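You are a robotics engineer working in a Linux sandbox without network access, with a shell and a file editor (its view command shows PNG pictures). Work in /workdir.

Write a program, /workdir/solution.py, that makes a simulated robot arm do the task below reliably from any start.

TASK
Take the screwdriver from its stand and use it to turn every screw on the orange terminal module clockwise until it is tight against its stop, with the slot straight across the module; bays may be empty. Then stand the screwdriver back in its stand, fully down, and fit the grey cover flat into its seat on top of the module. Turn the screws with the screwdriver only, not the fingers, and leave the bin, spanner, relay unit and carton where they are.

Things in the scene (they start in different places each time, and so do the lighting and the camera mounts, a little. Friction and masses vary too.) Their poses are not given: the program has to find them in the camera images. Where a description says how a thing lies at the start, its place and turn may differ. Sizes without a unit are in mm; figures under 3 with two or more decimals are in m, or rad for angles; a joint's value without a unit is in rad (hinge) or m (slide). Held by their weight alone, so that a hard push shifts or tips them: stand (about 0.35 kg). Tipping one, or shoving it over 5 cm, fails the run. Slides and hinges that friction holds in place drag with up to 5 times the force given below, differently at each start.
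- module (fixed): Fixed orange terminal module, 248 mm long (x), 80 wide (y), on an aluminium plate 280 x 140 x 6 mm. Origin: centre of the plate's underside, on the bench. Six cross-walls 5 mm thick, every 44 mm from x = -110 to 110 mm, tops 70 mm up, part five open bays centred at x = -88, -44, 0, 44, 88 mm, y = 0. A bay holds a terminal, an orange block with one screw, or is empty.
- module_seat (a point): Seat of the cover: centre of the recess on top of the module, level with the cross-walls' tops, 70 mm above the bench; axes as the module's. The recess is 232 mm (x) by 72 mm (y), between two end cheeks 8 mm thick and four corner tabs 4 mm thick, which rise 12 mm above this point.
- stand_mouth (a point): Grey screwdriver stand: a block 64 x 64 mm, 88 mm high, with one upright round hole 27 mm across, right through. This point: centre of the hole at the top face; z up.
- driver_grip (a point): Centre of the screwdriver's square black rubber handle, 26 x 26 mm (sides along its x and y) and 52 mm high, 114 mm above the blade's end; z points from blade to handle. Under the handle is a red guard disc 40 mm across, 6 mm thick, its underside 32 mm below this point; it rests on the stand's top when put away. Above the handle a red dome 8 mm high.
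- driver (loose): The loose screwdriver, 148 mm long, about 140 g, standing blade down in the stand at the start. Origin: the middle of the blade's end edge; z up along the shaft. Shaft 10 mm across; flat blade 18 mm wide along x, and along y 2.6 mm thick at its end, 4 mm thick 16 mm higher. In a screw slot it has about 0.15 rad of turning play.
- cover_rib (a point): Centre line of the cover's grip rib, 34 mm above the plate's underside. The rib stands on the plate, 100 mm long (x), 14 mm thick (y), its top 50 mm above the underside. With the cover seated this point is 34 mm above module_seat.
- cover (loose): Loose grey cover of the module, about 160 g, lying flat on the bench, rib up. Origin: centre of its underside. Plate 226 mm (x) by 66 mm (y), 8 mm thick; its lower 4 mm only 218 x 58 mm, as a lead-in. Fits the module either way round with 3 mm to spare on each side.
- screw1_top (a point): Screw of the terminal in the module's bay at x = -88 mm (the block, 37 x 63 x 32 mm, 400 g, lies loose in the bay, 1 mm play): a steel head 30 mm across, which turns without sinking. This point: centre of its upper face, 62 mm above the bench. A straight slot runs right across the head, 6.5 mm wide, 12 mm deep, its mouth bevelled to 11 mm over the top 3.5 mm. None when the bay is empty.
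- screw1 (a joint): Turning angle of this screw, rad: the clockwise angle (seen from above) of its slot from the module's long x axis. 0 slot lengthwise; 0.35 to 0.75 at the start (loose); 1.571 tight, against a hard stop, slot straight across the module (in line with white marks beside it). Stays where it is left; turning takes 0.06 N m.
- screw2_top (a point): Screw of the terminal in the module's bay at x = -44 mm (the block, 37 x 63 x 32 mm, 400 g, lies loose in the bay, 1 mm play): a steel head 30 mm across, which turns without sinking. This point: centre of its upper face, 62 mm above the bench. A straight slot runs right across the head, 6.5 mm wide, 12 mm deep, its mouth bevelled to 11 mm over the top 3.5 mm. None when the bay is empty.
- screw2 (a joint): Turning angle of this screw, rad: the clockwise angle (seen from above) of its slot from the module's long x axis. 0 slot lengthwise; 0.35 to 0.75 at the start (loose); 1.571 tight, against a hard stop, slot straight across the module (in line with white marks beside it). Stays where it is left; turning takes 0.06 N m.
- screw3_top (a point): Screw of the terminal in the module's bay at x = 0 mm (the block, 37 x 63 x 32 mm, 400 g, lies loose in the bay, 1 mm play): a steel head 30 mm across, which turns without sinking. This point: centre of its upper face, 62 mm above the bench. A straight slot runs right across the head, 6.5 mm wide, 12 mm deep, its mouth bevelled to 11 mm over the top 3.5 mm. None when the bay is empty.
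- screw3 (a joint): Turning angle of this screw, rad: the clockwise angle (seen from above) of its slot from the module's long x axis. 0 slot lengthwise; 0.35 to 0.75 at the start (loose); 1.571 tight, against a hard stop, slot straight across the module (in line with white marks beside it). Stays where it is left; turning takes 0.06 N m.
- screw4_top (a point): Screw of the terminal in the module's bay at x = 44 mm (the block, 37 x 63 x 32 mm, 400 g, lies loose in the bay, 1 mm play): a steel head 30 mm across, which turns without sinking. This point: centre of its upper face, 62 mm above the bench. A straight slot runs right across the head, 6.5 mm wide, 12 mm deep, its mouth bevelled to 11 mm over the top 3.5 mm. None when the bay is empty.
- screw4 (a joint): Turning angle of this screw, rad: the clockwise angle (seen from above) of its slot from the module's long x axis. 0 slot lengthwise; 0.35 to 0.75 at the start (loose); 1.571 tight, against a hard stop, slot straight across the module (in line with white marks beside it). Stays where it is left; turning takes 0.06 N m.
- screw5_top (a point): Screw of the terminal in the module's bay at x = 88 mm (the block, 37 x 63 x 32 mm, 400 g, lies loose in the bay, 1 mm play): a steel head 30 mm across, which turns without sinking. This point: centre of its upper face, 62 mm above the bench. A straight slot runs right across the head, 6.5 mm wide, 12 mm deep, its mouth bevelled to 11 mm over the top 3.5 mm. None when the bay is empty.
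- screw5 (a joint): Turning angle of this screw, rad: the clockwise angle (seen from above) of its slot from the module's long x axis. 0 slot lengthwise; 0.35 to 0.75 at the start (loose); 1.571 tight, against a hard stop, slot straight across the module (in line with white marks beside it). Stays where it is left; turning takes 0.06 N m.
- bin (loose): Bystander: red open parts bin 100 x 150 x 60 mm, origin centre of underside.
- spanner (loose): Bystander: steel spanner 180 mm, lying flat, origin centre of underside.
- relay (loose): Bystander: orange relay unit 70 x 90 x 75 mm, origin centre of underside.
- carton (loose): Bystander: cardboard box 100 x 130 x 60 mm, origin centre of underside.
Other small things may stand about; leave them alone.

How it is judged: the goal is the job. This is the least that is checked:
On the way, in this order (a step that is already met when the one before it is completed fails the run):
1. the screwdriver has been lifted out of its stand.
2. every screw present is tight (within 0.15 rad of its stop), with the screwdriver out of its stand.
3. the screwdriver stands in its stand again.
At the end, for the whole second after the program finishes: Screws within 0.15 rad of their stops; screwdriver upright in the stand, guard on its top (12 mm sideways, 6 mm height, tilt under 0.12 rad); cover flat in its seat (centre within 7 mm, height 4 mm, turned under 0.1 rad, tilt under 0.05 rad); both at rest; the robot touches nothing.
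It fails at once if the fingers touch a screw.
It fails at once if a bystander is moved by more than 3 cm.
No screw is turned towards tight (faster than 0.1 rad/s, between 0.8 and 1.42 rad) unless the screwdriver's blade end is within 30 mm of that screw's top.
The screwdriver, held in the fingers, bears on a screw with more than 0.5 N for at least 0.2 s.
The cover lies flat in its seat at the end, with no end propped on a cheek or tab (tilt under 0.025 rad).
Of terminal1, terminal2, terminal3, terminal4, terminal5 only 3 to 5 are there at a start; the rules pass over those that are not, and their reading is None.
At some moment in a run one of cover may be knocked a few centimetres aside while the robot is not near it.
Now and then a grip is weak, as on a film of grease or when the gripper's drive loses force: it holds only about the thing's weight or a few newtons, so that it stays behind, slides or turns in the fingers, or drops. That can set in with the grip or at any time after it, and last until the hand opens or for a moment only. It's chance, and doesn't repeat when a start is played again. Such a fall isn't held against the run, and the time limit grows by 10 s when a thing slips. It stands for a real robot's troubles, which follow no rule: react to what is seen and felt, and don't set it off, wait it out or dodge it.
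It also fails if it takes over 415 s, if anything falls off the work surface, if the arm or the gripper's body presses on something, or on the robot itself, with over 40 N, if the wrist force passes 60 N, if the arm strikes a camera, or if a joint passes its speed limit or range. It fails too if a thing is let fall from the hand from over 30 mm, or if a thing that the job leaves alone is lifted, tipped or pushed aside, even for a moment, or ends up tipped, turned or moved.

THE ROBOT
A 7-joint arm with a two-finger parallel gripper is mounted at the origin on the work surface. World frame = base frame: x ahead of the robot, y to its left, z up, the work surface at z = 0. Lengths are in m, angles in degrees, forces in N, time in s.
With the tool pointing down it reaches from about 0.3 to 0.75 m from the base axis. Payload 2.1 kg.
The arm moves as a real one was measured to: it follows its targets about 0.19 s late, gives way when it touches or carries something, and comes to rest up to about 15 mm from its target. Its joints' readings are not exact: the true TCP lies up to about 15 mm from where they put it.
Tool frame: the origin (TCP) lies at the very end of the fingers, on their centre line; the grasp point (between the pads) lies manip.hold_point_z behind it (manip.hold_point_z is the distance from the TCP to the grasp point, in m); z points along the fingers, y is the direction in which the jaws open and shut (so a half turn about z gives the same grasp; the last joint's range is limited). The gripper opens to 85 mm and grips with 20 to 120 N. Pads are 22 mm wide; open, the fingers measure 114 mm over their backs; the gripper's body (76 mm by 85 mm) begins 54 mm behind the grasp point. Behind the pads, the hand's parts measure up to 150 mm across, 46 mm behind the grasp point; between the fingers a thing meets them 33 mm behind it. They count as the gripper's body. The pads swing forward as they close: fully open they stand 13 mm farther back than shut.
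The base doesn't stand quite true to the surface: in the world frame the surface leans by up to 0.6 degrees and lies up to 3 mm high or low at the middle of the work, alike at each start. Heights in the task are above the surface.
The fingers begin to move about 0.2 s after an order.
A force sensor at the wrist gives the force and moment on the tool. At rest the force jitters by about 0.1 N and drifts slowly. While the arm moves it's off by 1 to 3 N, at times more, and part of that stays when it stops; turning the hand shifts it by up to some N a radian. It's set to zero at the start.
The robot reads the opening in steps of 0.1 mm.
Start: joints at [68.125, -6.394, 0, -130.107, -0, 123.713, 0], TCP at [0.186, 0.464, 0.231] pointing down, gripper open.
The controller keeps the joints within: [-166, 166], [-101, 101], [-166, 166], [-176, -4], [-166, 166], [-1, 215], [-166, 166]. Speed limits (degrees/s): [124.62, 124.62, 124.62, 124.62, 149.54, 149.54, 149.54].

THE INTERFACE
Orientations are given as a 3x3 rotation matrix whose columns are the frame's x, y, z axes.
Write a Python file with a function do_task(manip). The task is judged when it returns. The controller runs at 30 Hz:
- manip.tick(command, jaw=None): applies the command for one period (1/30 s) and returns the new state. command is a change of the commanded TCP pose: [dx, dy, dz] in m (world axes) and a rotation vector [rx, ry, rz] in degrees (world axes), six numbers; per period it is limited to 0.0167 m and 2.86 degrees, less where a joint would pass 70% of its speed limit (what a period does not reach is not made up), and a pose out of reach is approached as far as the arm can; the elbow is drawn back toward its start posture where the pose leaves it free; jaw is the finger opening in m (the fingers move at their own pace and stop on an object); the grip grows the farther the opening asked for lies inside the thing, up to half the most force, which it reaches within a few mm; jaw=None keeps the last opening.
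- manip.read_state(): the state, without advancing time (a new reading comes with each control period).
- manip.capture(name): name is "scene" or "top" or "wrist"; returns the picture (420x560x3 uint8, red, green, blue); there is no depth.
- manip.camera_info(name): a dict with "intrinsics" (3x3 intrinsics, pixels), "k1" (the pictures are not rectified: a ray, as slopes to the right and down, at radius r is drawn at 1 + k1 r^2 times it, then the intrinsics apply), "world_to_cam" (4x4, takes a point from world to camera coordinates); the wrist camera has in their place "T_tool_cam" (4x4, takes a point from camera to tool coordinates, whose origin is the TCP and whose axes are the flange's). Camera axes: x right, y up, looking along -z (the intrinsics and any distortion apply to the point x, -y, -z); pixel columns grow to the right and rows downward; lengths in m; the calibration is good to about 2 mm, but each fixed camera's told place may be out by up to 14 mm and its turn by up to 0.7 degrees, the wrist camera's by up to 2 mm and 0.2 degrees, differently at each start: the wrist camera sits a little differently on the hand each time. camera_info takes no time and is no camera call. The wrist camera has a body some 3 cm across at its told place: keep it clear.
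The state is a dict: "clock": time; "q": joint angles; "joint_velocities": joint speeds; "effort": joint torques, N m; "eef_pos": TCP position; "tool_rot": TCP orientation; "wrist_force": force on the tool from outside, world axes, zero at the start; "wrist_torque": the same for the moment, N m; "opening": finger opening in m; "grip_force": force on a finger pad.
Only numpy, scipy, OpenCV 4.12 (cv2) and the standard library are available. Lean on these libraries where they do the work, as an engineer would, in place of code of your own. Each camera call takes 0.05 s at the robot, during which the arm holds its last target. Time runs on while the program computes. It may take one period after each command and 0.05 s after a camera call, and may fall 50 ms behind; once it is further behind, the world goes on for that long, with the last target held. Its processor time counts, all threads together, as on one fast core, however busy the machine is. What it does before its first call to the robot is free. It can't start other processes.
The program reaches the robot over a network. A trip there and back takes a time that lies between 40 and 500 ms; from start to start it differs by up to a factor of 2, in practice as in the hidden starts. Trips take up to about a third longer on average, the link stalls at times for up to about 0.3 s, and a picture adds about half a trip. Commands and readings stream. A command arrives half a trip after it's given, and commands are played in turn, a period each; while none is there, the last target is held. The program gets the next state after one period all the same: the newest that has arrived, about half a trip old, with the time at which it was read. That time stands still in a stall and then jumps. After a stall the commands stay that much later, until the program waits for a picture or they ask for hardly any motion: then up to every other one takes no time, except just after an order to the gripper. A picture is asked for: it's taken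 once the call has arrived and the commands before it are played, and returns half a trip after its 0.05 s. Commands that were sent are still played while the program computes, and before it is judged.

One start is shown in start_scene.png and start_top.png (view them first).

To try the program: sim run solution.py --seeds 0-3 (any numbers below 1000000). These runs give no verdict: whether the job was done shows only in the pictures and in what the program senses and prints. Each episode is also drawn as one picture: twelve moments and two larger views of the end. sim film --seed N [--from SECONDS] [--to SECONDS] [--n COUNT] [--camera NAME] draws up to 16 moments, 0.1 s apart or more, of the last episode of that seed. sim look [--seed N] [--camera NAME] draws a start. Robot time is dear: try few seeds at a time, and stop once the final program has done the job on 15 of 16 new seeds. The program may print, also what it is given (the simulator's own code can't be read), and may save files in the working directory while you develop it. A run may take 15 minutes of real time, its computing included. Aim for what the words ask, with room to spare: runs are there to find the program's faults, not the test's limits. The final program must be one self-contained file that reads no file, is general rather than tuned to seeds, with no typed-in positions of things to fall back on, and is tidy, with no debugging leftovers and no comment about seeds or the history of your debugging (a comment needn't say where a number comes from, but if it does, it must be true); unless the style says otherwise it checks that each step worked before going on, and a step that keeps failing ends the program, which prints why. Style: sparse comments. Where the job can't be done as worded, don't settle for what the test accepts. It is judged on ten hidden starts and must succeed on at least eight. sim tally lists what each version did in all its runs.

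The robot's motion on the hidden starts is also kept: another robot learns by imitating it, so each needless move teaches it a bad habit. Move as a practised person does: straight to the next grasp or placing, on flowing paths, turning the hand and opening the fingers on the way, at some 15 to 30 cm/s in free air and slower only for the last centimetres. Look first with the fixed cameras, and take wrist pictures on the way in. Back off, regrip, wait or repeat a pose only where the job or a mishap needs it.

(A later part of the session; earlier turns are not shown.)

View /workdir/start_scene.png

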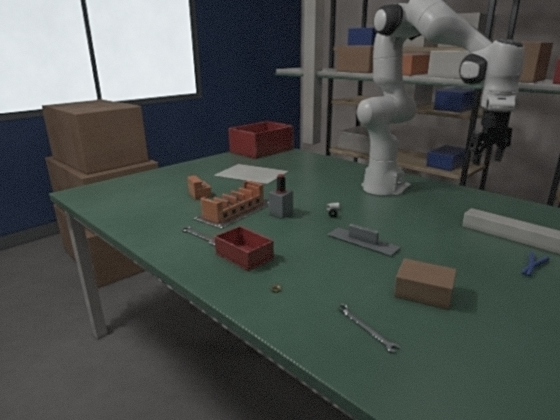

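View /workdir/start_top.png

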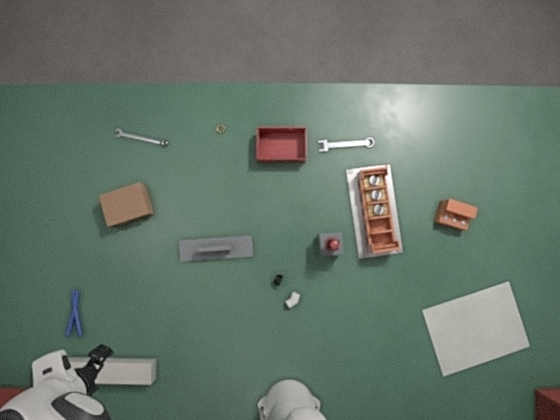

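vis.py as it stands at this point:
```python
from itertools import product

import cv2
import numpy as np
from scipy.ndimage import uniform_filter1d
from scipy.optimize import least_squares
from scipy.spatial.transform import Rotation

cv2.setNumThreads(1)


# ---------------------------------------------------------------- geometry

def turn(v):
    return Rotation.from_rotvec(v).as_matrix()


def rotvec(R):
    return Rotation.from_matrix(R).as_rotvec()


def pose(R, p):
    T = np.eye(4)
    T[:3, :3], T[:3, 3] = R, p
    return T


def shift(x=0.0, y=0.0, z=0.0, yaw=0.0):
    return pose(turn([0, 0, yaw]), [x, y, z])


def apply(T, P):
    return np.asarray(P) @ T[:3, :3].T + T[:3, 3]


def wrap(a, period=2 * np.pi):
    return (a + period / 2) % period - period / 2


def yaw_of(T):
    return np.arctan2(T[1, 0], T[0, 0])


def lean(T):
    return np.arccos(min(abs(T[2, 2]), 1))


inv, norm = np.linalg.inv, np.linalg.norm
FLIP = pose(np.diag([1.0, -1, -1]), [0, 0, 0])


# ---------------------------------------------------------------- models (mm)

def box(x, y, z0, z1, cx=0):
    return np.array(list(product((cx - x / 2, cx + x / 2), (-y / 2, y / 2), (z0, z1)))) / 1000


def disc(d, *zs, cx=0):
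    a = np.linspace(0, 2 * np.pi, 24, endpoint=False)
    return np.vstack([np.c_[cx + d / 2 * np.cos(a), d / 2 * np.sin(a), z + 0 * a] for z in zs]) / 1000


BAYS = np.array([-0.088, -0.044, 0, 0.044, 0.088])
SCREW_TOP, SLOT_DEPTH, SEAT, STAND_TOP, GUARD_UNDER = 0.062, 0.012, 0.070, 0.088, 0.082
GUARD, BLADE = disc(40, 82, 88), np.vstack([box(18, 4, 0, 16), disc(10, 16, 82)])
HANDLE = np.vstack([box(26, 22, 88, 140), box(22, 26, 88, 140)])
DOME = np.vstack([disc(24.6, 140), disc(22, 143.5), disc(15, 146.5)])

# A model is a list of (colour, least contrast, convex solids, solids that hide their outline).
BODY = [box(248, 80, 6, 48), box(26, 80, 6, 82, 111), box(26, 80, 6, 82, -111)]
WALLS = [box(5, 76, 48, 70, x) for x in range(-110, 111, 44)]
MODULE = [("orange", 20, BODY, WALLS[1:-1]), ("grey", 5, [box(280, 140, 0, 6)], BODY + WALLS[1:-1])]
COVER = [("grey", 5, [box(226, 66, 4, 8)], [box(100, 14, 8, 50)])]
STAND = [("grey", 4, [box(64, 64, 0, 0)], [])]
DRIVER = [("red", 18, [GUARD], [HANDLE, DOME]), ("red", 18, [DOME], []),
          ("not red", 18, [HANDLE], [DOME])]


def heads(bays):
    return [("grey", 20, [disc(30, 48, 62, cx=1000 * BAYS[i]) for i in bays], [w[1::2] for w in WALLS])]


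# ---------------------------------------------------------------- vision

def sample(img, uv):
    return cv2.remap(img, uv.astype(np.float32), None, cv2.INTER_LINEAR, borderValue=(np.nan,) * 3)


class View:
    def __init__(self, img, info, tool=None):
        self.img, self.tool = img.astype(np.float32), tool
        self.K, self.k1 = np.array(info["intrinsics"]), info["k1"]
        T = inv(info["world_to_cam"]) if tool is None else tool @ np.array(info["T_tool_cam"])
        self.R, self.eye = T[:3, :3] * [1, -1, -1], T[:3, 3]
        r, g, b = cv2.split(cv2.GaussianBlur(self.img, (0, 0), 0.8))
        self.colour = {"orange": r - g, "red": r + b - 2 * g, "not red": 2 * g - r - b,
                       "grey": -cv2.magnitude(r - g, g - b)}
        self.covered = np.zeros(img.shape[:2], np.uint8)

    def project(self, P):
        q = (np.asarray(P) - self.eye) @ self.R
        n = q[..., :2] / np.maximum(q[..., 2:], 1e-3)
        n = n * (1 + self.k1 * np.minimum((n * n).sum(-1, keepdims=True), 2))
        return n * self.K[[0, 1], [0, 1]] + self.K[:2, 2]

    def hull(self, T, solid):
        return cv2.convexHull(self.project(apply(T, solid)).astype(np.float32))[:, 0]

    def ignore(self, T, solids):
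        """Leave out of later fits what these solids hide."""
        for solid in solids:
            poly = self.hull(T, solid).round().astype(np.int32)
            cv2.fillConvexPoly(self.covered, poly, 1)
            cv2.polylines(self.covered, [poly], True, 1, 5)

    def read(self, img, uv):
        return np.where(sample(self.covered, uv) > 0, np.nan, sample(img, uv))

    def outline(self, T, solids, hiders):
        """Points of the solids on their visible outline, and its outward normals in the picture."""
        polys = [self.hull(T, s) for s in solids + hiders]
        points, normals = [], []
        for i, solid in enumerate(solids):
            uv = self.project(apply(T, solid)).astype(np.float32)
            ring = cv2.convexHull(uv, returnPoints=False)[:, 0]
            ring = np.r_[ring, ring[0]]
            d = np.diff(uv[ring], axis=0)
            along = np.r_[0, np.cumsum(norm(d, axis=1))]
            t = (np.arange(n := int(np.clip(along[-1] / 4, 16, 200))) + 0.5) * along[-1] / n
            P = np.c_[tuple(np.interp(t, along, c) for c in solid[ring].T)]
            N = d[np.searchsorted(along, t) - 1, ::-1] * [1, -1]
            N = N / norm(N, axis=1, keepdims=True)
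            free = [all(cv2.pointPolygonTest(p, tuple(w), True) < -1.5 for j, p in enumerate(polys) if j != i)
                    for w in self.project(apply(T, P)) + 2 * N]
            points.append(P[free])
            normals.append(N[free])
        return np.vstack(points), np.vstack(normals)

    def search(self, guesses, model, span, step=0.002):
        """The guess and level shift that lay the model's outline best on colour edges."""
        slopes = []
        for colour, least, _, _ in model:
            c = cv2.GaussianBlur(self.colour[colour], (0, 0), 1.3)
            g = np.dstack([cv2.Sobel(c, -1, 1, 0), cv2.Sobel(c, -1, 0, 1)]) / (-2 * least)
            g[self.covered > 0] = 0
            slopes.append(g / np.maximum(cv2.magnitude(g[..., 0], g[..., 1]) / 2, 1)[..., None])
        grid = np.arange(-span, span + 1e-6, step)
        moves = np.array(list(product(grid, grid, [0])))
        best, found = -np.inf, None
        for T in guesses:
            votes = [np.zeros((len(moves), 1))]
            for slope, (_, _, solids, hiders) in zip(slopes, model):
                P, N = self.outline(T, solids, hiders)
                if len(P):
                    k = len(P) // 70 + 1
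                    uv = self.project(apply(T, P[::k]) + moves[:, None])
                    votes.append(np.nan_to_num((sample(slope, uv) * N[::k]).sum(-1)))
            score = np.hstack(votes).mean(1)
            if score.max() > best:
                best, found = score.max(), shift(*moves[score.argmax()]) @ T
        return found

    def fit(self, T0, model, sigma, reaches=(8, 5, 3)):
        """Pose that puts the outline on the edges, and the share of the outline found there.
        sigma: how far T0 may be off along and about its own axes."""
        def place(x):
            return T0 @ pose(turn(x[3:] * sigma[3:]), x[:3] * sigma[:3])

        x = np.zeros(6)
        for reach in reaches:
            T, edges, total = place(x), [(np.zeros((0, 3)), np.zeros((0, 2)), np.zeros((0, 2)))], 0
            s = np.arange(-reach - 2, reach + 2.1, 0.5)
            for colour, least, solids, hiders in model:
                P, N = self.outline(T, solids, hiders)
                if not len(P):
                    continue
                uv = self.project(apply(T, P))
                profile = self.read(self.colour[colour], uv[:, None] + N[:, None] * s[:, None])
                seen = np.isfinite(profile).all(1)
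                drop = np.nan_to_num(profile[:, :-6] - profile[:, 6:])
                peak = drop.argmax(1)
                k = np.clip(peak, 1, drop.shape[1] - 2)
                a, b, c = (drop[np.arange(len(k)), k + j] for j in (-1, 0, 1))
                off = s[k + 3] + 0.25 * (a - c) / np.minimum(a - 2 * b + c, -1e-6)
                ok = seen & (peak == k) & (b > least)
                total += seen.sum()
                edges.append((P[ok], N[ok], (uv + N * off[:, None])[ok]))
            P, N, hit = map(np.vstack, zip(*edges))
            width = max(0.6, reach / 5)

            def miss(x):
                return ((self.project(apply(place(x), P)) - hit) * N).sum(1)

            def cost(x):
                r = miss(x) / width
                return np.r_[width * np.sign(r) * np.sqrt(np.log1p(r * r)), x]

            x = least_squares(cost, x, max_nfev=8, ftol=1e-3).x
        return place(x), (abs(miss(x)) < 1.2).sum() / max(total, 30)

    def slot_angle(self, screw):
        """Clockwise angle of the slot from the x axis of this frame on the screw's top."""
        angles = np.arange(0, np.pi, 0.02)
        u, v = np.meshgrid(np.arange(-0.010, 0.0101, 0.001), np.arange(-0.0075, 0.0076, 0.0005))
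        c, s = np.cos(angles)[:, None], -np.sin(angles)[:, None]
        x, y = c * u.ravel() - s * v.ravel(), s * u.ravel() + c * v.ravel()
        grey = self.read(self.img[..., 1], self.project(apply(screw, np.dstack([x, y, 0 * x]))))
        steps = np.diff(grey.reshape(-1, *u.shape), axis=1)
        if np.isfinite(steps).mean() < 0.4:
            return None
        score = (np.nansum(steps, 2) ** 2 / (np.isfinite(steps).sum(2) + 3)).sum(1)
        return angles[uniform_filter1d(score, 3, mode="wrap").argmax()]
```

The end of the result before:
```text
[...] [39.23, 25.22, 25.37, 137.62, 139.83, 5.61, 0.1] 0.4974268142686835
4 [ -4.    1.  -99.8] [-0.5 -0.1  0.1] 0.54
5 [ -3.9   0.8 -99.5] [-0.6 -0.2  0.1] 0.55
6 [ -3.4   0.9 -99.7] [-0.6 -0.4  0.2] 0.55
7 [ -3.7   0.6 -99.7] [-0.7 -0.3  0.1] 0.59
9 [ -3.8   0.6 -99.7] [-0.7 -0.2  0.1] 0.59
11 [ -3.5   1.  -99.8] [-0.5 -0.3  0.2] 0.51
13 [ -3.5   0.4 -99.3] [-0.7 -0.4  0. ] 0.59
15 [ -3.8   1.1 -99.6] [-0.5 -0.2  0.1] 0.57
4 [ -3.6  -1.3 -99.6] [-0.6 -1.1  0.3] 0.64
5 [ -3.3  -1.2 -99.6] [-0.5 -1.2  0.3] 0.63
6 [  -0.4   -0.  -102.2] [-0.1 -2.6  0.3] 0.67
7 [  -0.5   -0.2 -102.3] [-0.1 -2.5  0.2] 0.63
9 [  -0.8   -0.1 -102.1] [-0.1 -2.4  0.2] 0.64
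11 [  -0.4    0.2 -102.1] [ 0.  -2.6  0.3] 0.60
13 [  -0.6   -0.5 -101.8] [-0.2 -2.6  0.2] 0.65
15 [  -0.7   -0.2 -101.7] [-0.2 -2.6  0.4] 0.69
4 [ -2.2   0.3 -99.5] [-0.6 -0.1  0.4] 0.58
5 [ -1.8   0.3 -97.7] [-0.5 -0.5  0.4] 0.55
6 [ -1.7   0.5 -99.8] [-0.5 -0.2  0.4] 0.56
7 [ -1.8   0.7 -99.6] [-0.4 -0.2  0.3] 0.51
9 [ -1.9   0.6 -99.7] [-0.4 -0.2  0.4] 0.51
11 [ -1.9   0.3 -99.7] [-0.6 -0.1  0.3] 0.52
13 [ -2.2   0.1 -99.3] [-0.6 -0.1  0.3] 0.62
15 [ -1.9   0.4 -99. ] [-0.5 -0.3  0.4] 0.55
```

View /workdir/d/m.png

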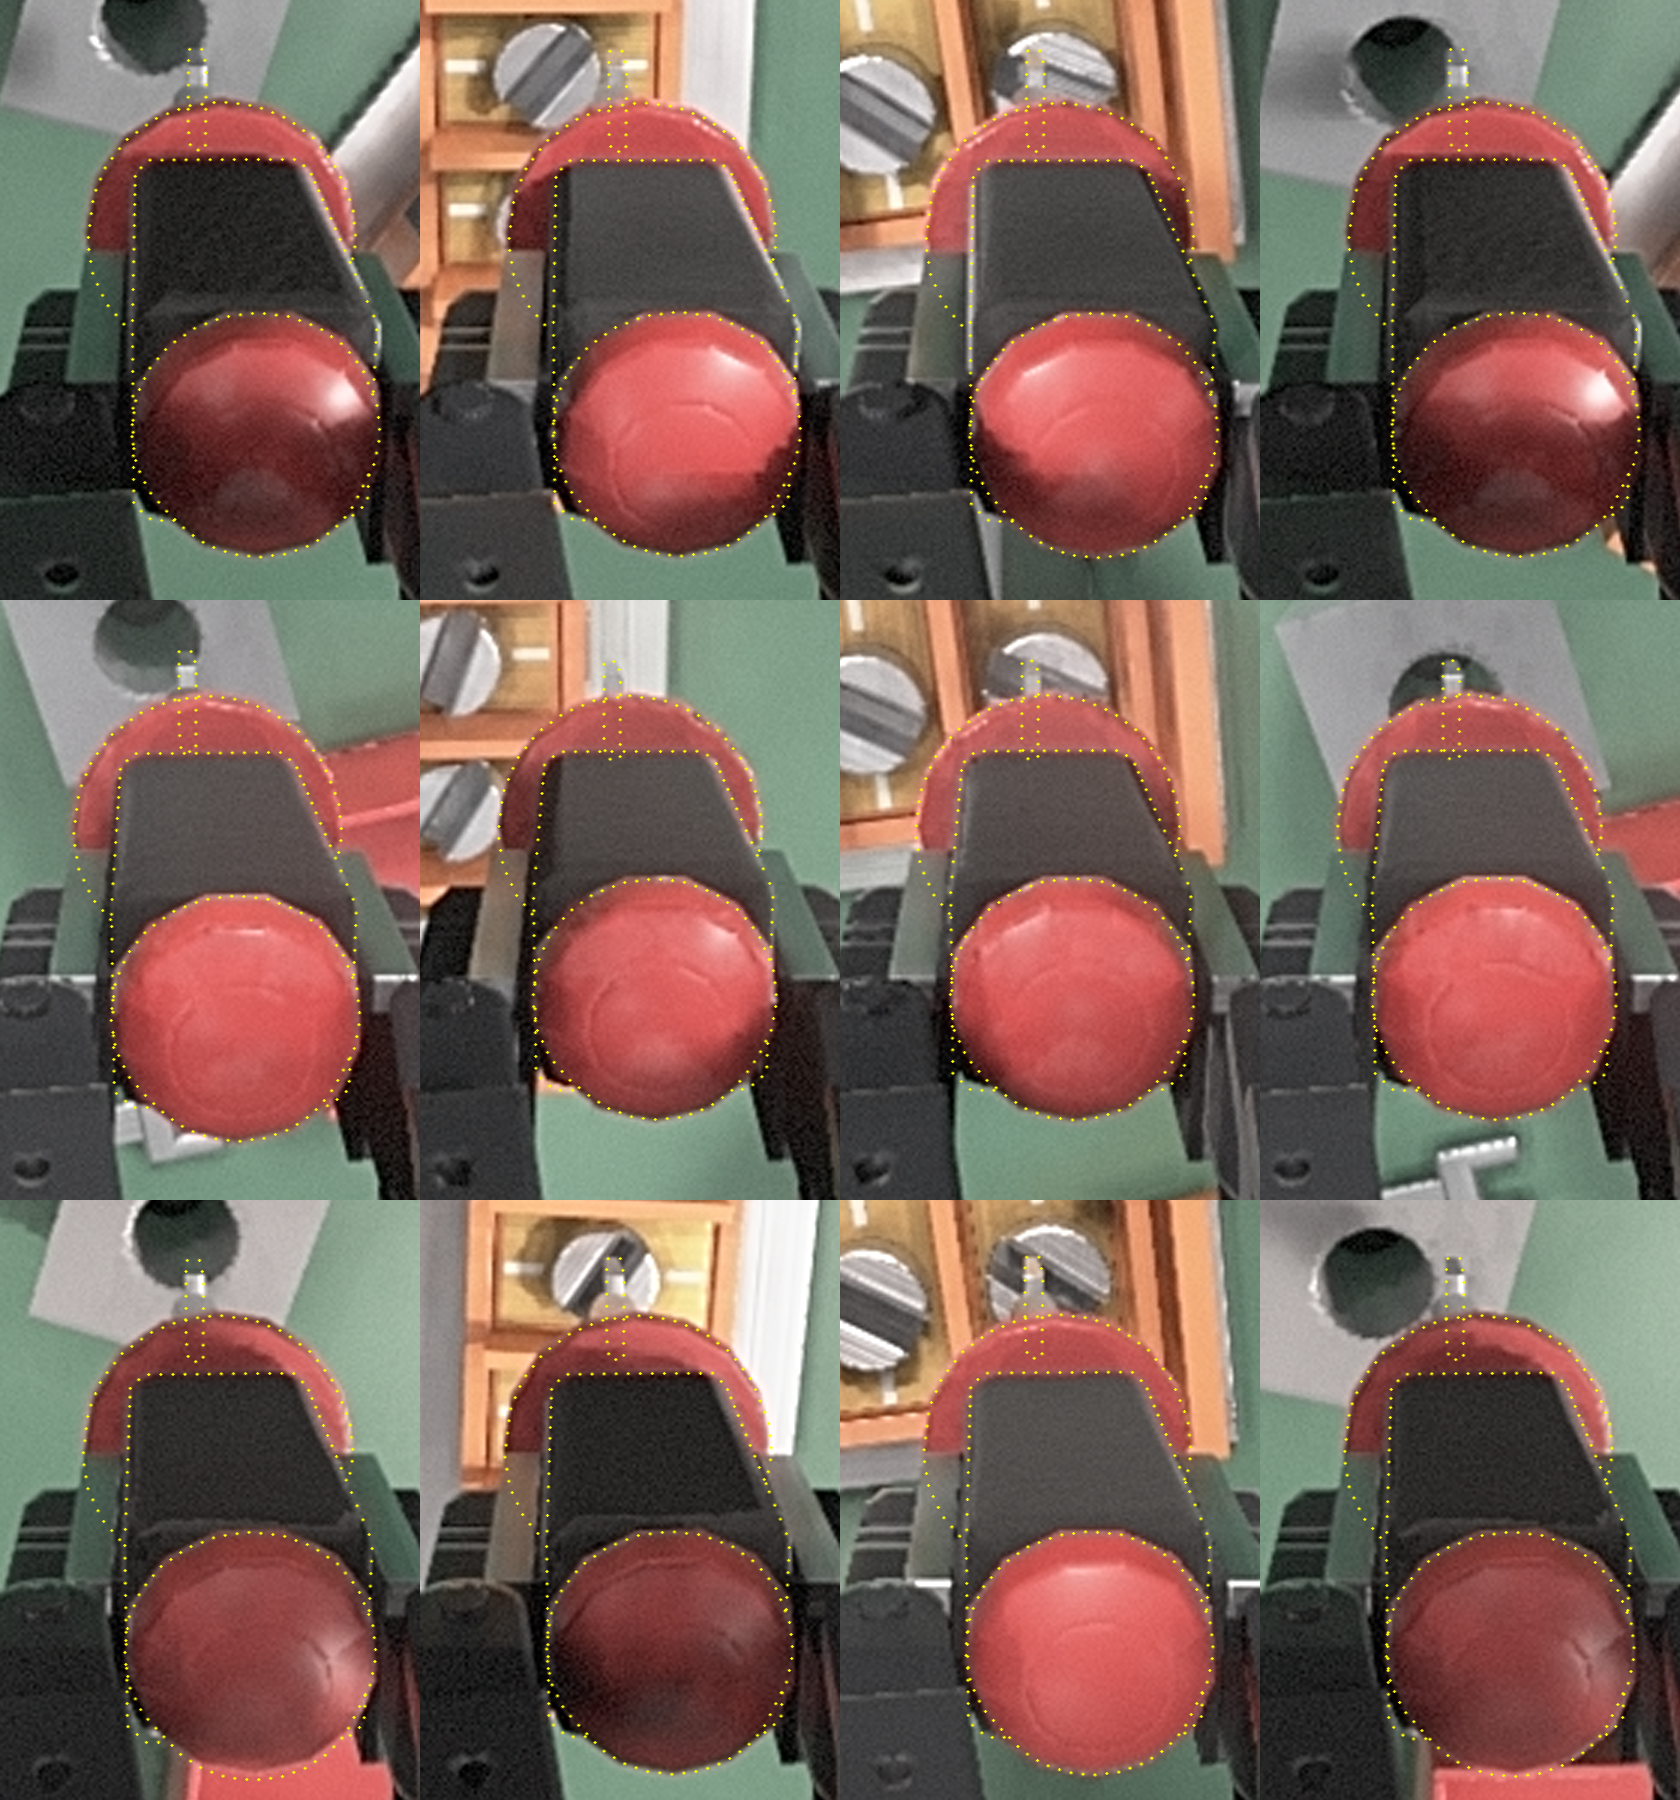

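```bash
cd /workdir; python3 - <<'E'
s=open('vis.py').read()
a=s.index('GUARD, BLADE');b=s.index('# A model is')
s=s[:a]+'''BLADE = np.vstack([box(18, 4, 0, 16), disc(10, 16, 82)])
# Guard, handle and dome as their rounded outlines appear in pictures.
GUARD = disc(39.2, 82, 88)
HANDLE = np.vstack([box(25.2, 21.2, 88, 136), box(21.2, 25.2, 88, 136)])
DOME = np.vstack([disc(25.4, 137.6, 139.8), disc(20.3, 145.4)])

'''+s[b:]
s=s.replace("disc(30, 48, 62, cx","disc(29.6, 61, 62, cx")
s=s.replace("        x = np.zeros(6)\n        for reach","        x, sigma = np.zeros(6), np.array(sigma)\n        for reach")
s+='''
    def level_chroma(self, z):
        """log G/R and log G/B over the work area at height z, with the world point of each cell."""
        x, y = np.meshgrid(np.arange(0.15, 0.9, CELL), np.arange(-0.55, 0.55, CELL))
        P = np.dstack([x, y, z + 0 * x])
        f = np.log(sample(cv2.GaussianBlur(self.img, (0, 0), 1), self.project(P)) + 8)
        return np.nan_to_num(f[..., 1] - f[..., 0]), np.nan_to_num(f[..., 1] - f[..., 2]), P


def ramp(x, zero, one):
    return np.clip((x - zero) / (one - zero), 0, 1)


def best_rectangle(likeness, P, length, width, rim, yaws):
    """Bench pose of the rectangle that stands out most from its rim."""
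    n = int((np.hypot(length, width) / 2 + rim) / CELL) + 1
    u, v = np.mgrid[-n:n + 1, -n:n + 1][::-1] * CELL
    best, found = 0.3, None
    for a in yaws:
        d = np.maximum(abs(u * np.cos(a) + v * np.sin(a)) - length / 2,
                       abs(v * np.cos(a) - u * np.sin(a)) - width / 2)
        inner = ramp(d, CELL / 2, -CELL / 2)
        outer = ramp(d - rim, CELL / 2, -CELL / 2) - inner
        score = cv2.filter2D(likeness, -1, inner / inner.sum() - outer / outer.sum())
        if score.max() > best:
            best, found = score.max(), shift(*P.reshape(-1, 3)[score.argmax(), :2], 0, a)
    return found


def spot_module(top):
    gr, gb, P = top.level_chroma(0.065)
    return best_rectangle(ramp(gr, 0, -0.2) * ramp(gb, 0.05, 0.15), P, 0.248, 0.08, 0.02, ALL_YAWS)


def spot_cover(top):
    gr, _, P = top.level_chroma(0.008)
    return best_rectangle(ramp(gr, 0.16, 0.04) * ramp(gr, -0.15, -0.07), P, 0.226, 0.066, 0.015, ALL_YAWS)


def spot_stand(top):
    gr, gb, P = top.level_chroma(0.12)
    return best_rectangle(ramp(gr, 0, -0.3) * ramp(gb, 0.2, 0.12), P, 0.034, 0.034, 0.02, [0])


def has_screw(view, screw):
    points = np.vstack([disc(8, 0), disc(18, 0)])
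    r, g, _ = np.median(sample(view.img, view.project(apply(screw, points))[None])[0], axis=0)
    return r < 1.3 * g
'''
s=s.replace("def sample(img","CELL, ALL_YAWS = 0.005, np.radians(np.arange(-90, 90, 5))\n\n\ndef sample(img")
open('vis.py','w').write(s)
E
cat > job.py <<'E'


# ---------------------------------------------------------------- motion

DT, FAST, TURN_RATE = 1 / 30, 0.25, 1.2
UP = np.array([0, 0, 1.0, 0, 0, 0])


class Failed(Exception):
    """The job cannot go on."""


class Mishap(Exception):
    """A step went wrong and can be tried again."""


class Dropped(Mishap):
    """The thing is no longer in the fingers."""


def frame(x):
    """Pose from x, y, z, yaw and a level tilt vector."""
    return pose(turn([x[4], x[5], 0]) @ turn([0, 0, x[3]]), x[:3])


def coords(T):
    axis = np.cross([0, 0, 1], T[:3, 2])
    tilt = axis / max(norm(axis), 1e-9) * np.arccos(np.clip(T[2, 2], -1, 1))
    bearing = np.arctan2(T[1, 3], T[0, 3])
    return np.r_[T[:3, 3], bearing + wrap(yaw_of(turn(-tilt) @ T[:3, :3]) - bearing), tilt[:2]]


def at_height(T, z):
    return shift(z=z - T[2, 3]) @ T


class Arm:
    """Steers the frame of the held thing, or with an empty hand the TCP with z up."""

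    def __init__(self, manip):
        self.manip, self.state = manip, manip.read_state()
        self.held, self.width, self.lag = FLIP, None, 0.5
        self.sent = self.tool
        self.ref, self.offset = coords(self.now), np.zeros(6)
        self.history = [np.r_[self.clock, self.ref]]
        self.loads = [np.zeros(4)]

    @property
    def clock(self):
        return self.state["clock"]

    @property
    def tool(self):
        return pose(self.state["tool_rot"], self.state["eef_pos"])

    @property
    def now(self):
        return self.tool @ self.held

    def load(self, n=3):
        """Wrist force and the moment about the vertical."""
        return np.median(self.loads[-n:], axis=0)

    def steer(self, held):
        self.ref = coords(frame(self.ref) @ inv(self.held) @ held)
        sent = coords(self.sent @ held)
        self.held, self.offset = held, self.ref - sent
        self.offset[3] = wrap(self.offset[3])
        self.history = [np.r_[self.clock, sent]]

    def step(self, ref, jaw=None, trim=False):
        self.ref = np.array(ref, float)
        T = frame(self.ref - self.offset) @ inv(self.held)
        change = np.r_[T[:3, 3] - self.sent[:3, 3], np.degrees(rotvec(T[:3, :3] @ self.sent[:3, :3].T))]
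        self.state, self.sent = self.manip.tick(change.tolist(), jaw), T
        stamp = max(self.clock - DT, self.history[-1][0] + 1e-4)
        self.history = self.history[-40:] + [np.r_[stamp - 1e-4, self.history[-1][1:]],
                                             np.r_[stamp, self.ref - self.offset]][stamp < self.history[-1][0] + 0.2:]
        self.loads = self.loads[-9:] + [np.r_[self.state["wrist_force"], self.state["wrist_torque"][2]]]
        if trim:
            self.trim()
        if self.width and self.state["opening"] < self.width - 0.006:
            raise Dropped("it left the fingers")

    def trim(self):
        """Learn how far friction and load keep the arm from its target."""
        log = np.array(self.history).T
        then, before = (np.array([np.interp(self.clock - self.lag - age, log[0], c) for c in log[1:]])
                        for age in (0, 0.2))
        miss = coords(self.now) - then - self.offset
        miss[3] = wrap(miss[3])
        pace = (then - before) / 0.2 / [0.02, 0.02, 0.015, 0.1, 0.1, 0.1]
        limit = np.repeat([0.015, 0.05], 3)
        self.offset = np.clip(self.offset + 0.12 * miss / (1 + pace ** 2), -limit, limit)

    def move(self, *legs, jaw=None, blend=0.45):
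        """Follow (pose, speed) legs as one path with rounded corners."""
        points, times = [self.ref], [0]
        for goal, speed in legs:
            points.append(coords(goal))
            d = points[-1] - points[-2]
            times.append(times[-1] + max(norm(d[:3]) / speed, norm(d[3:]) / TURN_RATE, DT))
        t = np.arange(-blend / 2, times[-1] + blend / 2 + DT, DT)
        path = np.array([np.interp(t, times, c) for c in np.transpose(points)]).T
        for _ in range(2):
            path = uniform_filter1d(path, int(blend / 2 / DT) | 1, axis=0, mode="nearest")
        for x in path:
            self.step(x, jaw)

    def wait(self, seconds, jaw=None):
        for _ in range(round(seconds / DT)):
            self.step(self.ref, jaw)

    def look(self, name="wrist"):
        if name == "wrist":
            self.wait(0.2)
        img = self.manip.capture(name)
        self.state = self.manip.read_state()
        return View(img, self.manip.camera_info(name), self.tool if name == "wrist" else None)

    def lower(self, goal, entry, slack, speed, press=None, jaw=None):
        """Go down the goal's z axis, passing the height `entry` only once x, y and yaw are within
        slack. With `press`, go on until that force is felt. Returns the height left."""
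        g, axis = coords(goal), np.r_[goal[:3, 2], 0, 0, 0]
        height = (self.ref - g) @ axis
        aside, glide = self.ref - g - height * axis, np.zeros(6)
        rest, start, v, cleared = self.load(8), self.clock, 0, False
        end = -0.012 if press else 0
        while True:
            off = inv(goal) @ self.now
            left, push = off[2, 3], self.load()[2] - rest[2]
            if push > 10 or (press and push > press and left < 0.004):
                return left
            if height < end + 1e-4 and (left < 0.003 and not press or self.clock > arrived + self.lag + 0.2):
                return left
            aligned = all(abs(np.r_[off[:2, 3], yaw_of(off)]) < slack) and self.clock > start + self.lag
            cleared |= height < entry + 0.015 and (aligned or self.clock > start + 5)
            want = min(speed, 0.01 + 3 * max(height, 0))
            if not cleared:
                want = min(want, 3 * max(height - entry - 0.003, 0))
            elif press and left > entry - 0.003:
                want = min(want, 0.022)
            v = min(want, v + 0.4 * DT)
            if height > end:
                height, arrived = max(height - v * DT, end), self.clock
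            glide += DT * (-49 * aside - 14 * glide)
            aside = aside + DT * glide
            free = left > entry - 0.001 or not press or left > 0.02
            self.step(g + height * axis + aside, jaw, free and push < 2 and self.clock > start + self.lag)

    def grip(self, width):
        """Close on a thing this wide."""
        for _ in range(75):
            self.step(self.ref, width - 0.011)
            if self.state["grip_force"] > 30 or self.state["opening"] < width - 0.008:
                break
        if abs(self.state["opening"] - width) > 0.004 or self.state["grip_force"] < 30:
            self.release(width + 0.02)
            raise Mishap("no firm grip")
        self.width = width

    def release(self, jaw):
        self.width = None
        self.steer(FLIP)
        eased = self.ref + UP * np.clip(self.now[2, 3] - self.ref[2], 0, 0.015)
        for x in np.linspace(self.ref, eased, 14):
            self.step(x, jaw)


# ---------------------------------------------------------------- the job

TIGHT, PLAY = np.pi / 2, 0.17
HOVER, CARRY, OVER_DRIVER = 0.028, 0.125, 0.185
DRIVER_GRIP = shift(z=0.100) @ FLIP
# Off centre, so that the wrist camera sees the cover's near end.
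COVER_GRIP = shift(-0.018, 0, 0.024) @ FLIP
FINGERS = box(50, 150, 0, 70)
LEVEL = (0.02, 0.02, 0.001, 1e-4, 1e-4, 0.1)
QUARTER = np.arange(-0.8, 0.8, 0.1)


def need(T, name):
    if T is None:
        raise Failed(f"the top camera does not show the {name}")
    return T


class Job:
    def __init__(self, manip):
        self.arm = arm = Arm(manip)
        start = arm.clock
        top = arm.look("top")
        arm.lag = 0.14 + arm.clock - start
        self.module = top.fit(need(spot_module(top), "module"), MODULE, LEVEL, (4, 3))[0]
        self.cover = top.fit(need(spot_cover(top), "cover"), COVER, LEVEL, (4, 3))[0]
        self.stand = need(spot_stand(top), "screwdriver") @ shift(z=STAND_TOP)
        self.bays = [i for i in range(len(BAYS)) if has_screw(top, self.screw(i))]
        self.angles = {i: np.clip(top.slot_angle(self.screw(i)), 0.35, 0.75) for i in self.bays}
        self.top_error = None
        self.driver = self.stand @ shift(z=-GUARD_UNDER)
        self.blade_yaw = 0.0
        say('survey', self.bays, self.angles, arm.lag, self.module[:2, 3] * 1e3, self.stand[:2, 3] * 1e3, self.cover[:2, 3] * 1e3)

    def screw(self, i):
        return self.module @ shift(BAYS[i], 0, SCREW_TOP)

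    def loose(self):
        return [i for i in self.bays if self.angles[i] < TIGHT - 0.08]

    # -- looking

    def see_stand(self, view, guesses, span):
        found, share = view.fit(view.search(guesses, STAND, span), STAND, (0.01, 0.01, 0.004, 1e-3, 1e-3, 0.2))
        say('stand', found, share)
        if share < 0.35:
            raise Mishap("the stand is not where it was")
        self.stand = found

    def see_standing_driver(self, view, span):
        T = view.search([self.driver], DRIVER[:2], span)
        view.ignore(T, [GUARD, HANDLE, DOME])
        self.see_stand(view, [at_height(T, self.stand[2, 3]) @ shift(yaw=a) for a in QUARTER], 0.008)
        view.covered[:] = 0
        T = view.search([at_height(T, self.stand[2, 3] - GUARD_UNDER) @ shift(yaw=a) for a in QUARTER], DRIVER, 0.006)
        T, share = view.fit(T, DRIVER, (0.005, 0.005, 0.001, 0.003, 0.003, 0.2), (5, 4, 3))
        say('driver', T, share)
        if share < 0.3:
            raise Dropped("the screwdriver is not in its stand")
        self.driver = T

    def see_held_driver(self):
        arm = self.arm
        view = arm.look()
        guesses = [arm.now @ shift(z=0.119 + dz) @ pose(turn([0, a, 0]), [0, 0, 0]) @ shift(z=-0.119)
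                   for dz in (0, -0.005, 0.005, -0.012, -0.02, -0.028) for a in (0, -0.1, 0.1, -0.2, 0.2)]
        sigma = (0.005, 0.002, 0.005, 0.005, 0.05, 0.01)
        T, share = view.fit(arm.now, DRIVER, sigma, (12, 6, 3))
        if share < 0.42:
            T, share = max((T, share), view.fit(view.search(guesses, DRIVER, 0.004), DRIVER, sigma, (12, 6, 3)),
                           key=lambda r: r[1])
        say('held', FLIP @ inv(view.tool) @ T, share)
        if share < 0.25:
            raise Dropped("the screwdriver is not seen in the fingers")
        arm.steer(inv(view.tool) @ T)
        view.ignore(T, [GUARD, HANDLE, DOME, turn_solid(BLADE, self.blade_yaw)])
        view.ignore(view.tool @ FLIP, [FINGERS])
        return view

    def see_module(self, view, span, model):
        T, share = view.fit(view.search([self.module], model, span), model, (0.01, 0.01, 0.004, 0.006, 0.006, 0.03))
        say('module', T, share)
        if share < 0.25:
            raise Mishap("the module is not clearly seen")
        self.module = T

    def see_screws(self, span=0.008):
        view = self.see_held_driver()
        self.see_module(view, span, MODULE + heads(self.bays))
        for i in self.bays:
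            angle = view.slot_angle(self.screw(i))
            if angle is not None and 0.15 < angle < TIGHT + 0.2:
                self.angles[i] = angle
        say('angles', np.array(list(self.angles.values())) * 100)
        slid = DRIVER_GRIP @ self.arm.held
        if self.loose() and (abs(slid[2, 3]) > 0.009 or lean(slid) > 0.1):
            raise Mishap("the screwdriver has slid in the fingers")

    # -- screwdriver

    def take_driver(self):
        arm = self.arm
        if self.top_error is None:
            told = self.stand
            arm.move((at_height(self.driver, 0.215), FAST), jaw=0.06)
            self.see_standing_driver(arm.look(), 0.055)
            self.top_error = shift(*(self.stand - told)[:3, 3])
            self.module, self.cover = self.top_error @ self.module, self.top_error @ self.cover
        if arm.now[2, 3] > 0.18:
            arm.move((self.driver @ shift(z=0.16), 0.15), jaw=0.052)
        self.see_standing_driver(arm.look(), 0.012)
        left = arm.lower(self.driver @ DRIVER_GRIP @ FLIP, 0.012, (0.003, 0.003, 0.06), 0.1, jaw=0.046)
        say('at driver', inv(self.driver @ DRIVER_GRIP @ FLIP) @ arm.now, left)
        if left > 0.006:
            raise Mishap("the fingers met something above the handle")
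        arm.grip(0.026)
        arm.steer(inv(DRIVER_GRIP) @ shift(z=self.driver[2, 3] - (arm.tool @ inv(DRIVER_GRIP))[2, 3]))

    def blade_pose(self, i, height):
        """The blade in line with slot i, the way round that leaves the last joint room to turn."""
        T = self.screw(i) @ shift(z=height, yaw=-self.angles[i] - self.blade_yaw)
        end = coords(T)[3] - (TIGHT + PLAY - self.angles[i]) - np.arctan2(T[1, 3], T[0, 3])
        return T @ shift(yaw=np.pi) if end < -2.8 else T

    def tighten(self, i):
        arm = self.arm
        bottom = self.blade_pose(i, -SLOT_DEPTH)
        slack = (0.0015, 0.003, 0.06) if self.blade_yaw else (0.003, 0.0015, 0.06)
        left = arm.lower(bottom, SLOT_DEPTH, slack, 0.06, press=2.5)
        say('in slot', inv(bottom) @ arm.now, left, arm.load())
        if left > 0.0065:
            return False
        x, v, turned = arm.ref.copy(), 0, 0
        expected = TIGHT + PLAY - self.angles[i]
        spin = pose(bottom[:3, :3], x[:3])
        rest = arm.load(8)[3]
        while turned < expected + 0.25:
            v = min(v + 3 * DT, 1.0, 0.08 + 4 * max(expected - turned, 0))
            turned += v * DT
            arm.step(x - [0, 0, 0, turned, 0, 0])
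            if arm.load()[3] - rest > 0.5:
                break
        reached = self.angles[i] - yaw_of(inv(bottom) @ arm.now) - PLAY
        say('turned', inv(bottom) @ arm.now, turned - expected, reached, arm.load() * [1, 1, 1, 100])
        if arm.load()[3] - rest > 0.5:
            self.angles[i] = TIGHT
        return True

    def clear_of_slot(self):
        """Path legs that ease the blade off the slot's sides and lift it out."""
        here = frame(self.arm.ref)
        eased = at_height(here, self.arm.now[2, 3]) @ shift(yaw=PLAY)
        return [(eased, 0.05), (at_height(eased, self.screw(2)[2, 3] + HOVER), 0.1)]

    def tighten_all(self):
        arm = self.arm
        i, misses = self.loose()[0], 0
        arm.move((at_height(arm.now, CARRY + 0.015), 0.18), (self.blade_pose(i, 0.06), FAST),
                 (self.blade_pose(i, HOVER + 0.012), 0.12))
        self.see_screws(0.024)
        while self.loose():
            i = self.loose()[0]
            if norm((self.screw(i) - arm.now)[:2, 3]) > 0.02 or abs(yaw_of(inv(self.blade_pose(i, 0)) @ arm.now)) > 0.4:
                arm.move((self.blade_pose(i, HOVER), 0.15))
            elif not self.tighten(i):
                misses += 1
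                if misses > 1:
                    self.blade_yaw = -np.pi / 2 - self.blade_yaw
                arm.move((at_height(arm.now, self.screw(i)[2, 3] + HOVER), 0.1), (self.blade_pose(i, HOVER), 0.1))
            else:
                misses += self.angles[i] < TIGHT
                legs = self.clear_of_slot()
                if self.loose():
                    legs.append((self.blade_pose(self.loose()[0], HOVER), 0.15))
                arm.move(*legs, blend=0.3)
            if misses > 3:
                raise Mishap("a screw will not turn")
            self.see_screws()

    def stow_driver(self):
        arm = self.arm
        home = pose(self.driver[:3, :3], self.stand[:3, 3])
        arm.move((at_height(arm.now, max(CARRY, arm.now[2, 3])), 0.18), (home @ shift(z=0.04), FAST),
                 (home @ shift(z=0.028), 0.1))
        self.see_stand(self.see_held_driver(), [self.stand], 0.02)
        self.driver = pose(self.driver[:3, :3], self.stand[:3, 3]) @ shift(z=-GUARD_UNDER)
        left = arm.lower(self.driver, GUARD_UNDER, (0.002, 0.002, 0.2), 0.12, press=2.5)
        say('stowed', inv(self.driver) @ arm.now, left, arm.load())
        if left > 0.005:
            raise Mishap("the screwdriver does not go down into the stand")
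        arm.release(0.05)

    def do_screws(self):
        for _ in range(8):
            try:
                if self.arm.width is None:
                    self.take_driver()
                    self.tighten_all()
                self.stow_driver()
                if not self.loose():
                    return
            except Dropped as why:
                raise Failed(why)
            except Mishap as why:
                print(f"{self.arm.clock:.0f} s: {why}")
        raise Failed("the screws could not be finished")

    # -- cover

    def see_cover(self, view, span, yaws):
        T = view.search([self.cover @ shift(yaw=a) for a in yaws], COVER, span, 0.003)
        T, share = view.fit(T, COVER, (0.01, 0.01, 0.005, 0.005, 0.005, 0.1), (10, 6, 3))
        say('cover', T, share)
        if share < 0.5:
            raise Dropped("the cover is not where it was")
        moved, self.cover = inv(self.cover) @ T, T
        return norm(moved[:2, 3]) > 0.02 or abs(yaw_of(moved)) > 0.15

    def take_cover(self):
        arm = self.arm
        yaw = yaw_of(self.module)
        self.cover = pose(self.module[:3, :3], self.cover[:3, 3]) @ shift(yaw=wrap(yaw_of(self.cover) - yaw, np.pi))
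        above = self.cover @ COVER_GRIP @ FLIP
        here = frame(arm.ref)
        arm.move((at_height(here, max(here[2, 3], OVER_DRIVER)), 0.18),
                 (frame((coords(at_height(above, OVER_DRIVER)) * 2 + coords(at_height(here, OVER_DRIVER))) / 3), FAST),
                 (above @ shift(z=0.11), FAST))
        if self.see_cover(arm.look(), 0.075, np.arange(-0.6, 0.61, 0.06)):
            arm.move((self.cover @ COVER_GRIP @ FLIP @ shift(z=0.07), 0.15))
            self.see_cover(arm.look(), 0.012, [0])
        left = arm.lower(self.cover @ COVER_GRIP @ FLIP, 0.008, (0.003, 0.003, 0.04), 0.15, jaw=0.04)
        say('at cover', inv(self.cover @ COVER_GRIP @ FLIP) @ arm.now, left)
        if left > 0.008:
            raise Mishap("the fingers met something above the cover")
        arm.grip(0.014)
        arm.steer(inv(COVER_GRIP) @ shift(z=self.cover[2, 3] - (arm.tool @ inv(COVER_GRIP))[2, 3]))

    def seat_cover(self):
        arm = self.arm
        here = frame(arm.ref)
        side = np.sign((inv(self.module) @ here)[1, 3])
        viewpoint = self.module @ shift(-0.02, 0.03 * side, SEAT + 0.042)
        way = np.linspace(arm.ref, coords(viewpoint), 30)
        gap = min(norm(np.maximum(abs((inv(frame(x)) @ self.stand)[:2, 3]) - [0.113, 0.033], 0)) for x in way)
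        z = OVER_DRIVER if gap < 0.06 else CARRY
        arm.move((at_height(here, z), 0.2), (at_height(viewpoint, z), FAST), (viewpoint, 0.15))
        view = arm.look()
        view.ignore(view.tool @ FLIP, [FINGERS])
        T, share = view.fit(view.search([arm.now], COVER, 0.008), COVER, (0.005, 0.002, 0.003, 0.004, 0.02, 0.01))
        say('held cover', COVER_GRIP @ inv(view.tool) @ T, share)
        arm.steer(inv(view.tool) @ T)
        view.ignore(T, COVER[0][2] + COVER[0][3])
        self.see_module(view, 0.012, MODULE + heads(self.bays))
        seat = self.module @ shift(z=SEAT)
        left = arm.lower(seat, 0.013, (0.0012, 0.0012, 0.007), 0.06, press=2.5)
        say('seated', inv(seat) @ arm.now, left, arm.load())
        arm.release(0.04)
        arm.move((seat @ shift(z=0.13), 0.18))
        view = arm.look()
        T, share = view.fit(seat, COVER, (0.005, 0.005, 0.005, 0.02, 0.02, 0.02))
        view.ignore(T, COVER[0][2] + COVER[0][3])
        self.see_module(view, 0.008, MODULE)
        say('final', inv(self.module @ shift(z=SEAT)) @ T, share)

    def do_cover(self):
        self.take_cover()
        self.seat_cover()


def turn_solid(solid, yaw):
    return apply(shift(yaw=yaw), solid)


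def do_task(manip):
    try:
        job = Job(manip)
        job.do_screws()
        job.do_cover()
    except Failed as why:
        print("Stopped:", why)
E
cat >> rec.py <<'E'
def say(*a):
    f=lambda x: (f"{x[:3,3]*1000}{np.degrees(rotvec(x[:3,:3]))}" if np.ndim(x)==2 else f"{x:.4g}" if isinstance(x,(float,np.floating)) else str({k:round(float(v),2) for k,v in x.items()}) if isinstance(x,dict) else str(x))
    print(f"{REC.read_state()['clock']:5.1f}",*map(f,a))
E
cat vis.py job.py rec.py > dev.py; sim run dev.py --seeds 0-1
```

```text
seed 0: ran (2.33 s, 0.19 s of it while the program computed)
  peaks (forces smoothed over 0.04 s; joint_speed as a share of its limit): {'wrist_N': 0.15, 'joint_speed': 0.0}
  printed:
      0.6 survey [0, 1, 2, 3, 4] {0: 0.44, 1: 0.58, 2: 0.72, 3: 0.75, 4: 0.5} 0.5817 [549.8 202.3] [550.  35.] [ 590.3 -275.9]
    Traceback (most recent call last):
      File "/workdir/dev.py", line 730, in do_task
        try: _task(r)
             ~~~~~^^^
      File "/workdir/dev.py", line 711, in do_task
        job.do_screws()
        ~~~~~~~~~~~~~^^
      File "/workdir/dev.py", line 631, in do_screws
        self.take_driver()
        ~~~~~~~~~~~~~~~~^^
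      File "/workdir/dev.py", line 539, in take_driver
        arm.move((at_height(self.driver, 0.215), FAST), jaw=0.06)
        ~~~~~~~~^^^^^^^^^^^^^^^^^^^^^^^^^^^^^^^^^^^^^^^^^^^^^^^^^
      File "/workdir/dev.py", line 373, in move
        self.step(x, jaw)
        ~~~~~~~~~^^^^^^^^
      File "/workdir/dev.py", line 342, in step
        self.history = self.history[-40:] + [np.r_[stamp - 1e-4, self.history[-1][1:]],
                                            ~~~~~~~~~~~~~~~~~~~~~~~~~~~~~~~~~~~~~~~~~~~
    TypeError: slice indices must be integers or None or have an __index__ method
    
    log 4764
seed 1: ran (2.06 s, 0.18 s of it while the program computed)
  peaks (forces smoothed over 0.04 s; joint_speed as a share of its limit): {'wrist_N': 0.13, 'joint_speed': 0.0}
  printed:
      0.5 survey [0, 1, 2, 3, 4] {0: 0.6, 1: 0.7, 2: 0.35, 3: 0.58, 4: 0.5} 0.4317 [ 431.7 -220.8] [590. -25.] [501.7 295.1]
    Traceback (most recent call last):
      File "/workdir/dev.py", line 730, in do_task
        try: _task(r)
             ~~~~~^^^
      File "/workdir/dev.py", line 711, in do_task
        job.do_screws()
        ~~~~~~~~~~~~~^^
      File "/workdir/dev.py", line 631, in do_screws
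        self.take_driver()
        ~~~~~~~~~~~~~~~~^^
      File "/workdir/dev.py", line 539, in take_driver
        arm.move((at_height(self.driver, 0.215), FAST), jaw=0.06)
        ~~~~~~~~^^^^^^^^^^^^^^^^^^^^^^^^^^^^^^^^^^^^^^^^^^^^^^^^^
      File "/workdir/dev.py", line 373, in move
        self.step(x, jaw)
        ~~~~~~~~~^^^^^^^^
      File "/workdir/dev.py", line 342, in step
        self.history = self.history[-40:] + [np.r_[stamp - 1e-4, self.history[-1][1:]],
                                            ~~~~~~~~~~~~~~~~~~~~~~~~~~~~~~~~~~~~~~~~~~~
    TypeError: slice indices must be integers or None or have an __index__ method
    
    log 1509
seed 0 drawn, picture: /workdir/pics/film_19_0.png
seed 1 drawn, picture: /workdir/pics/film_19_1.png
2 run
```

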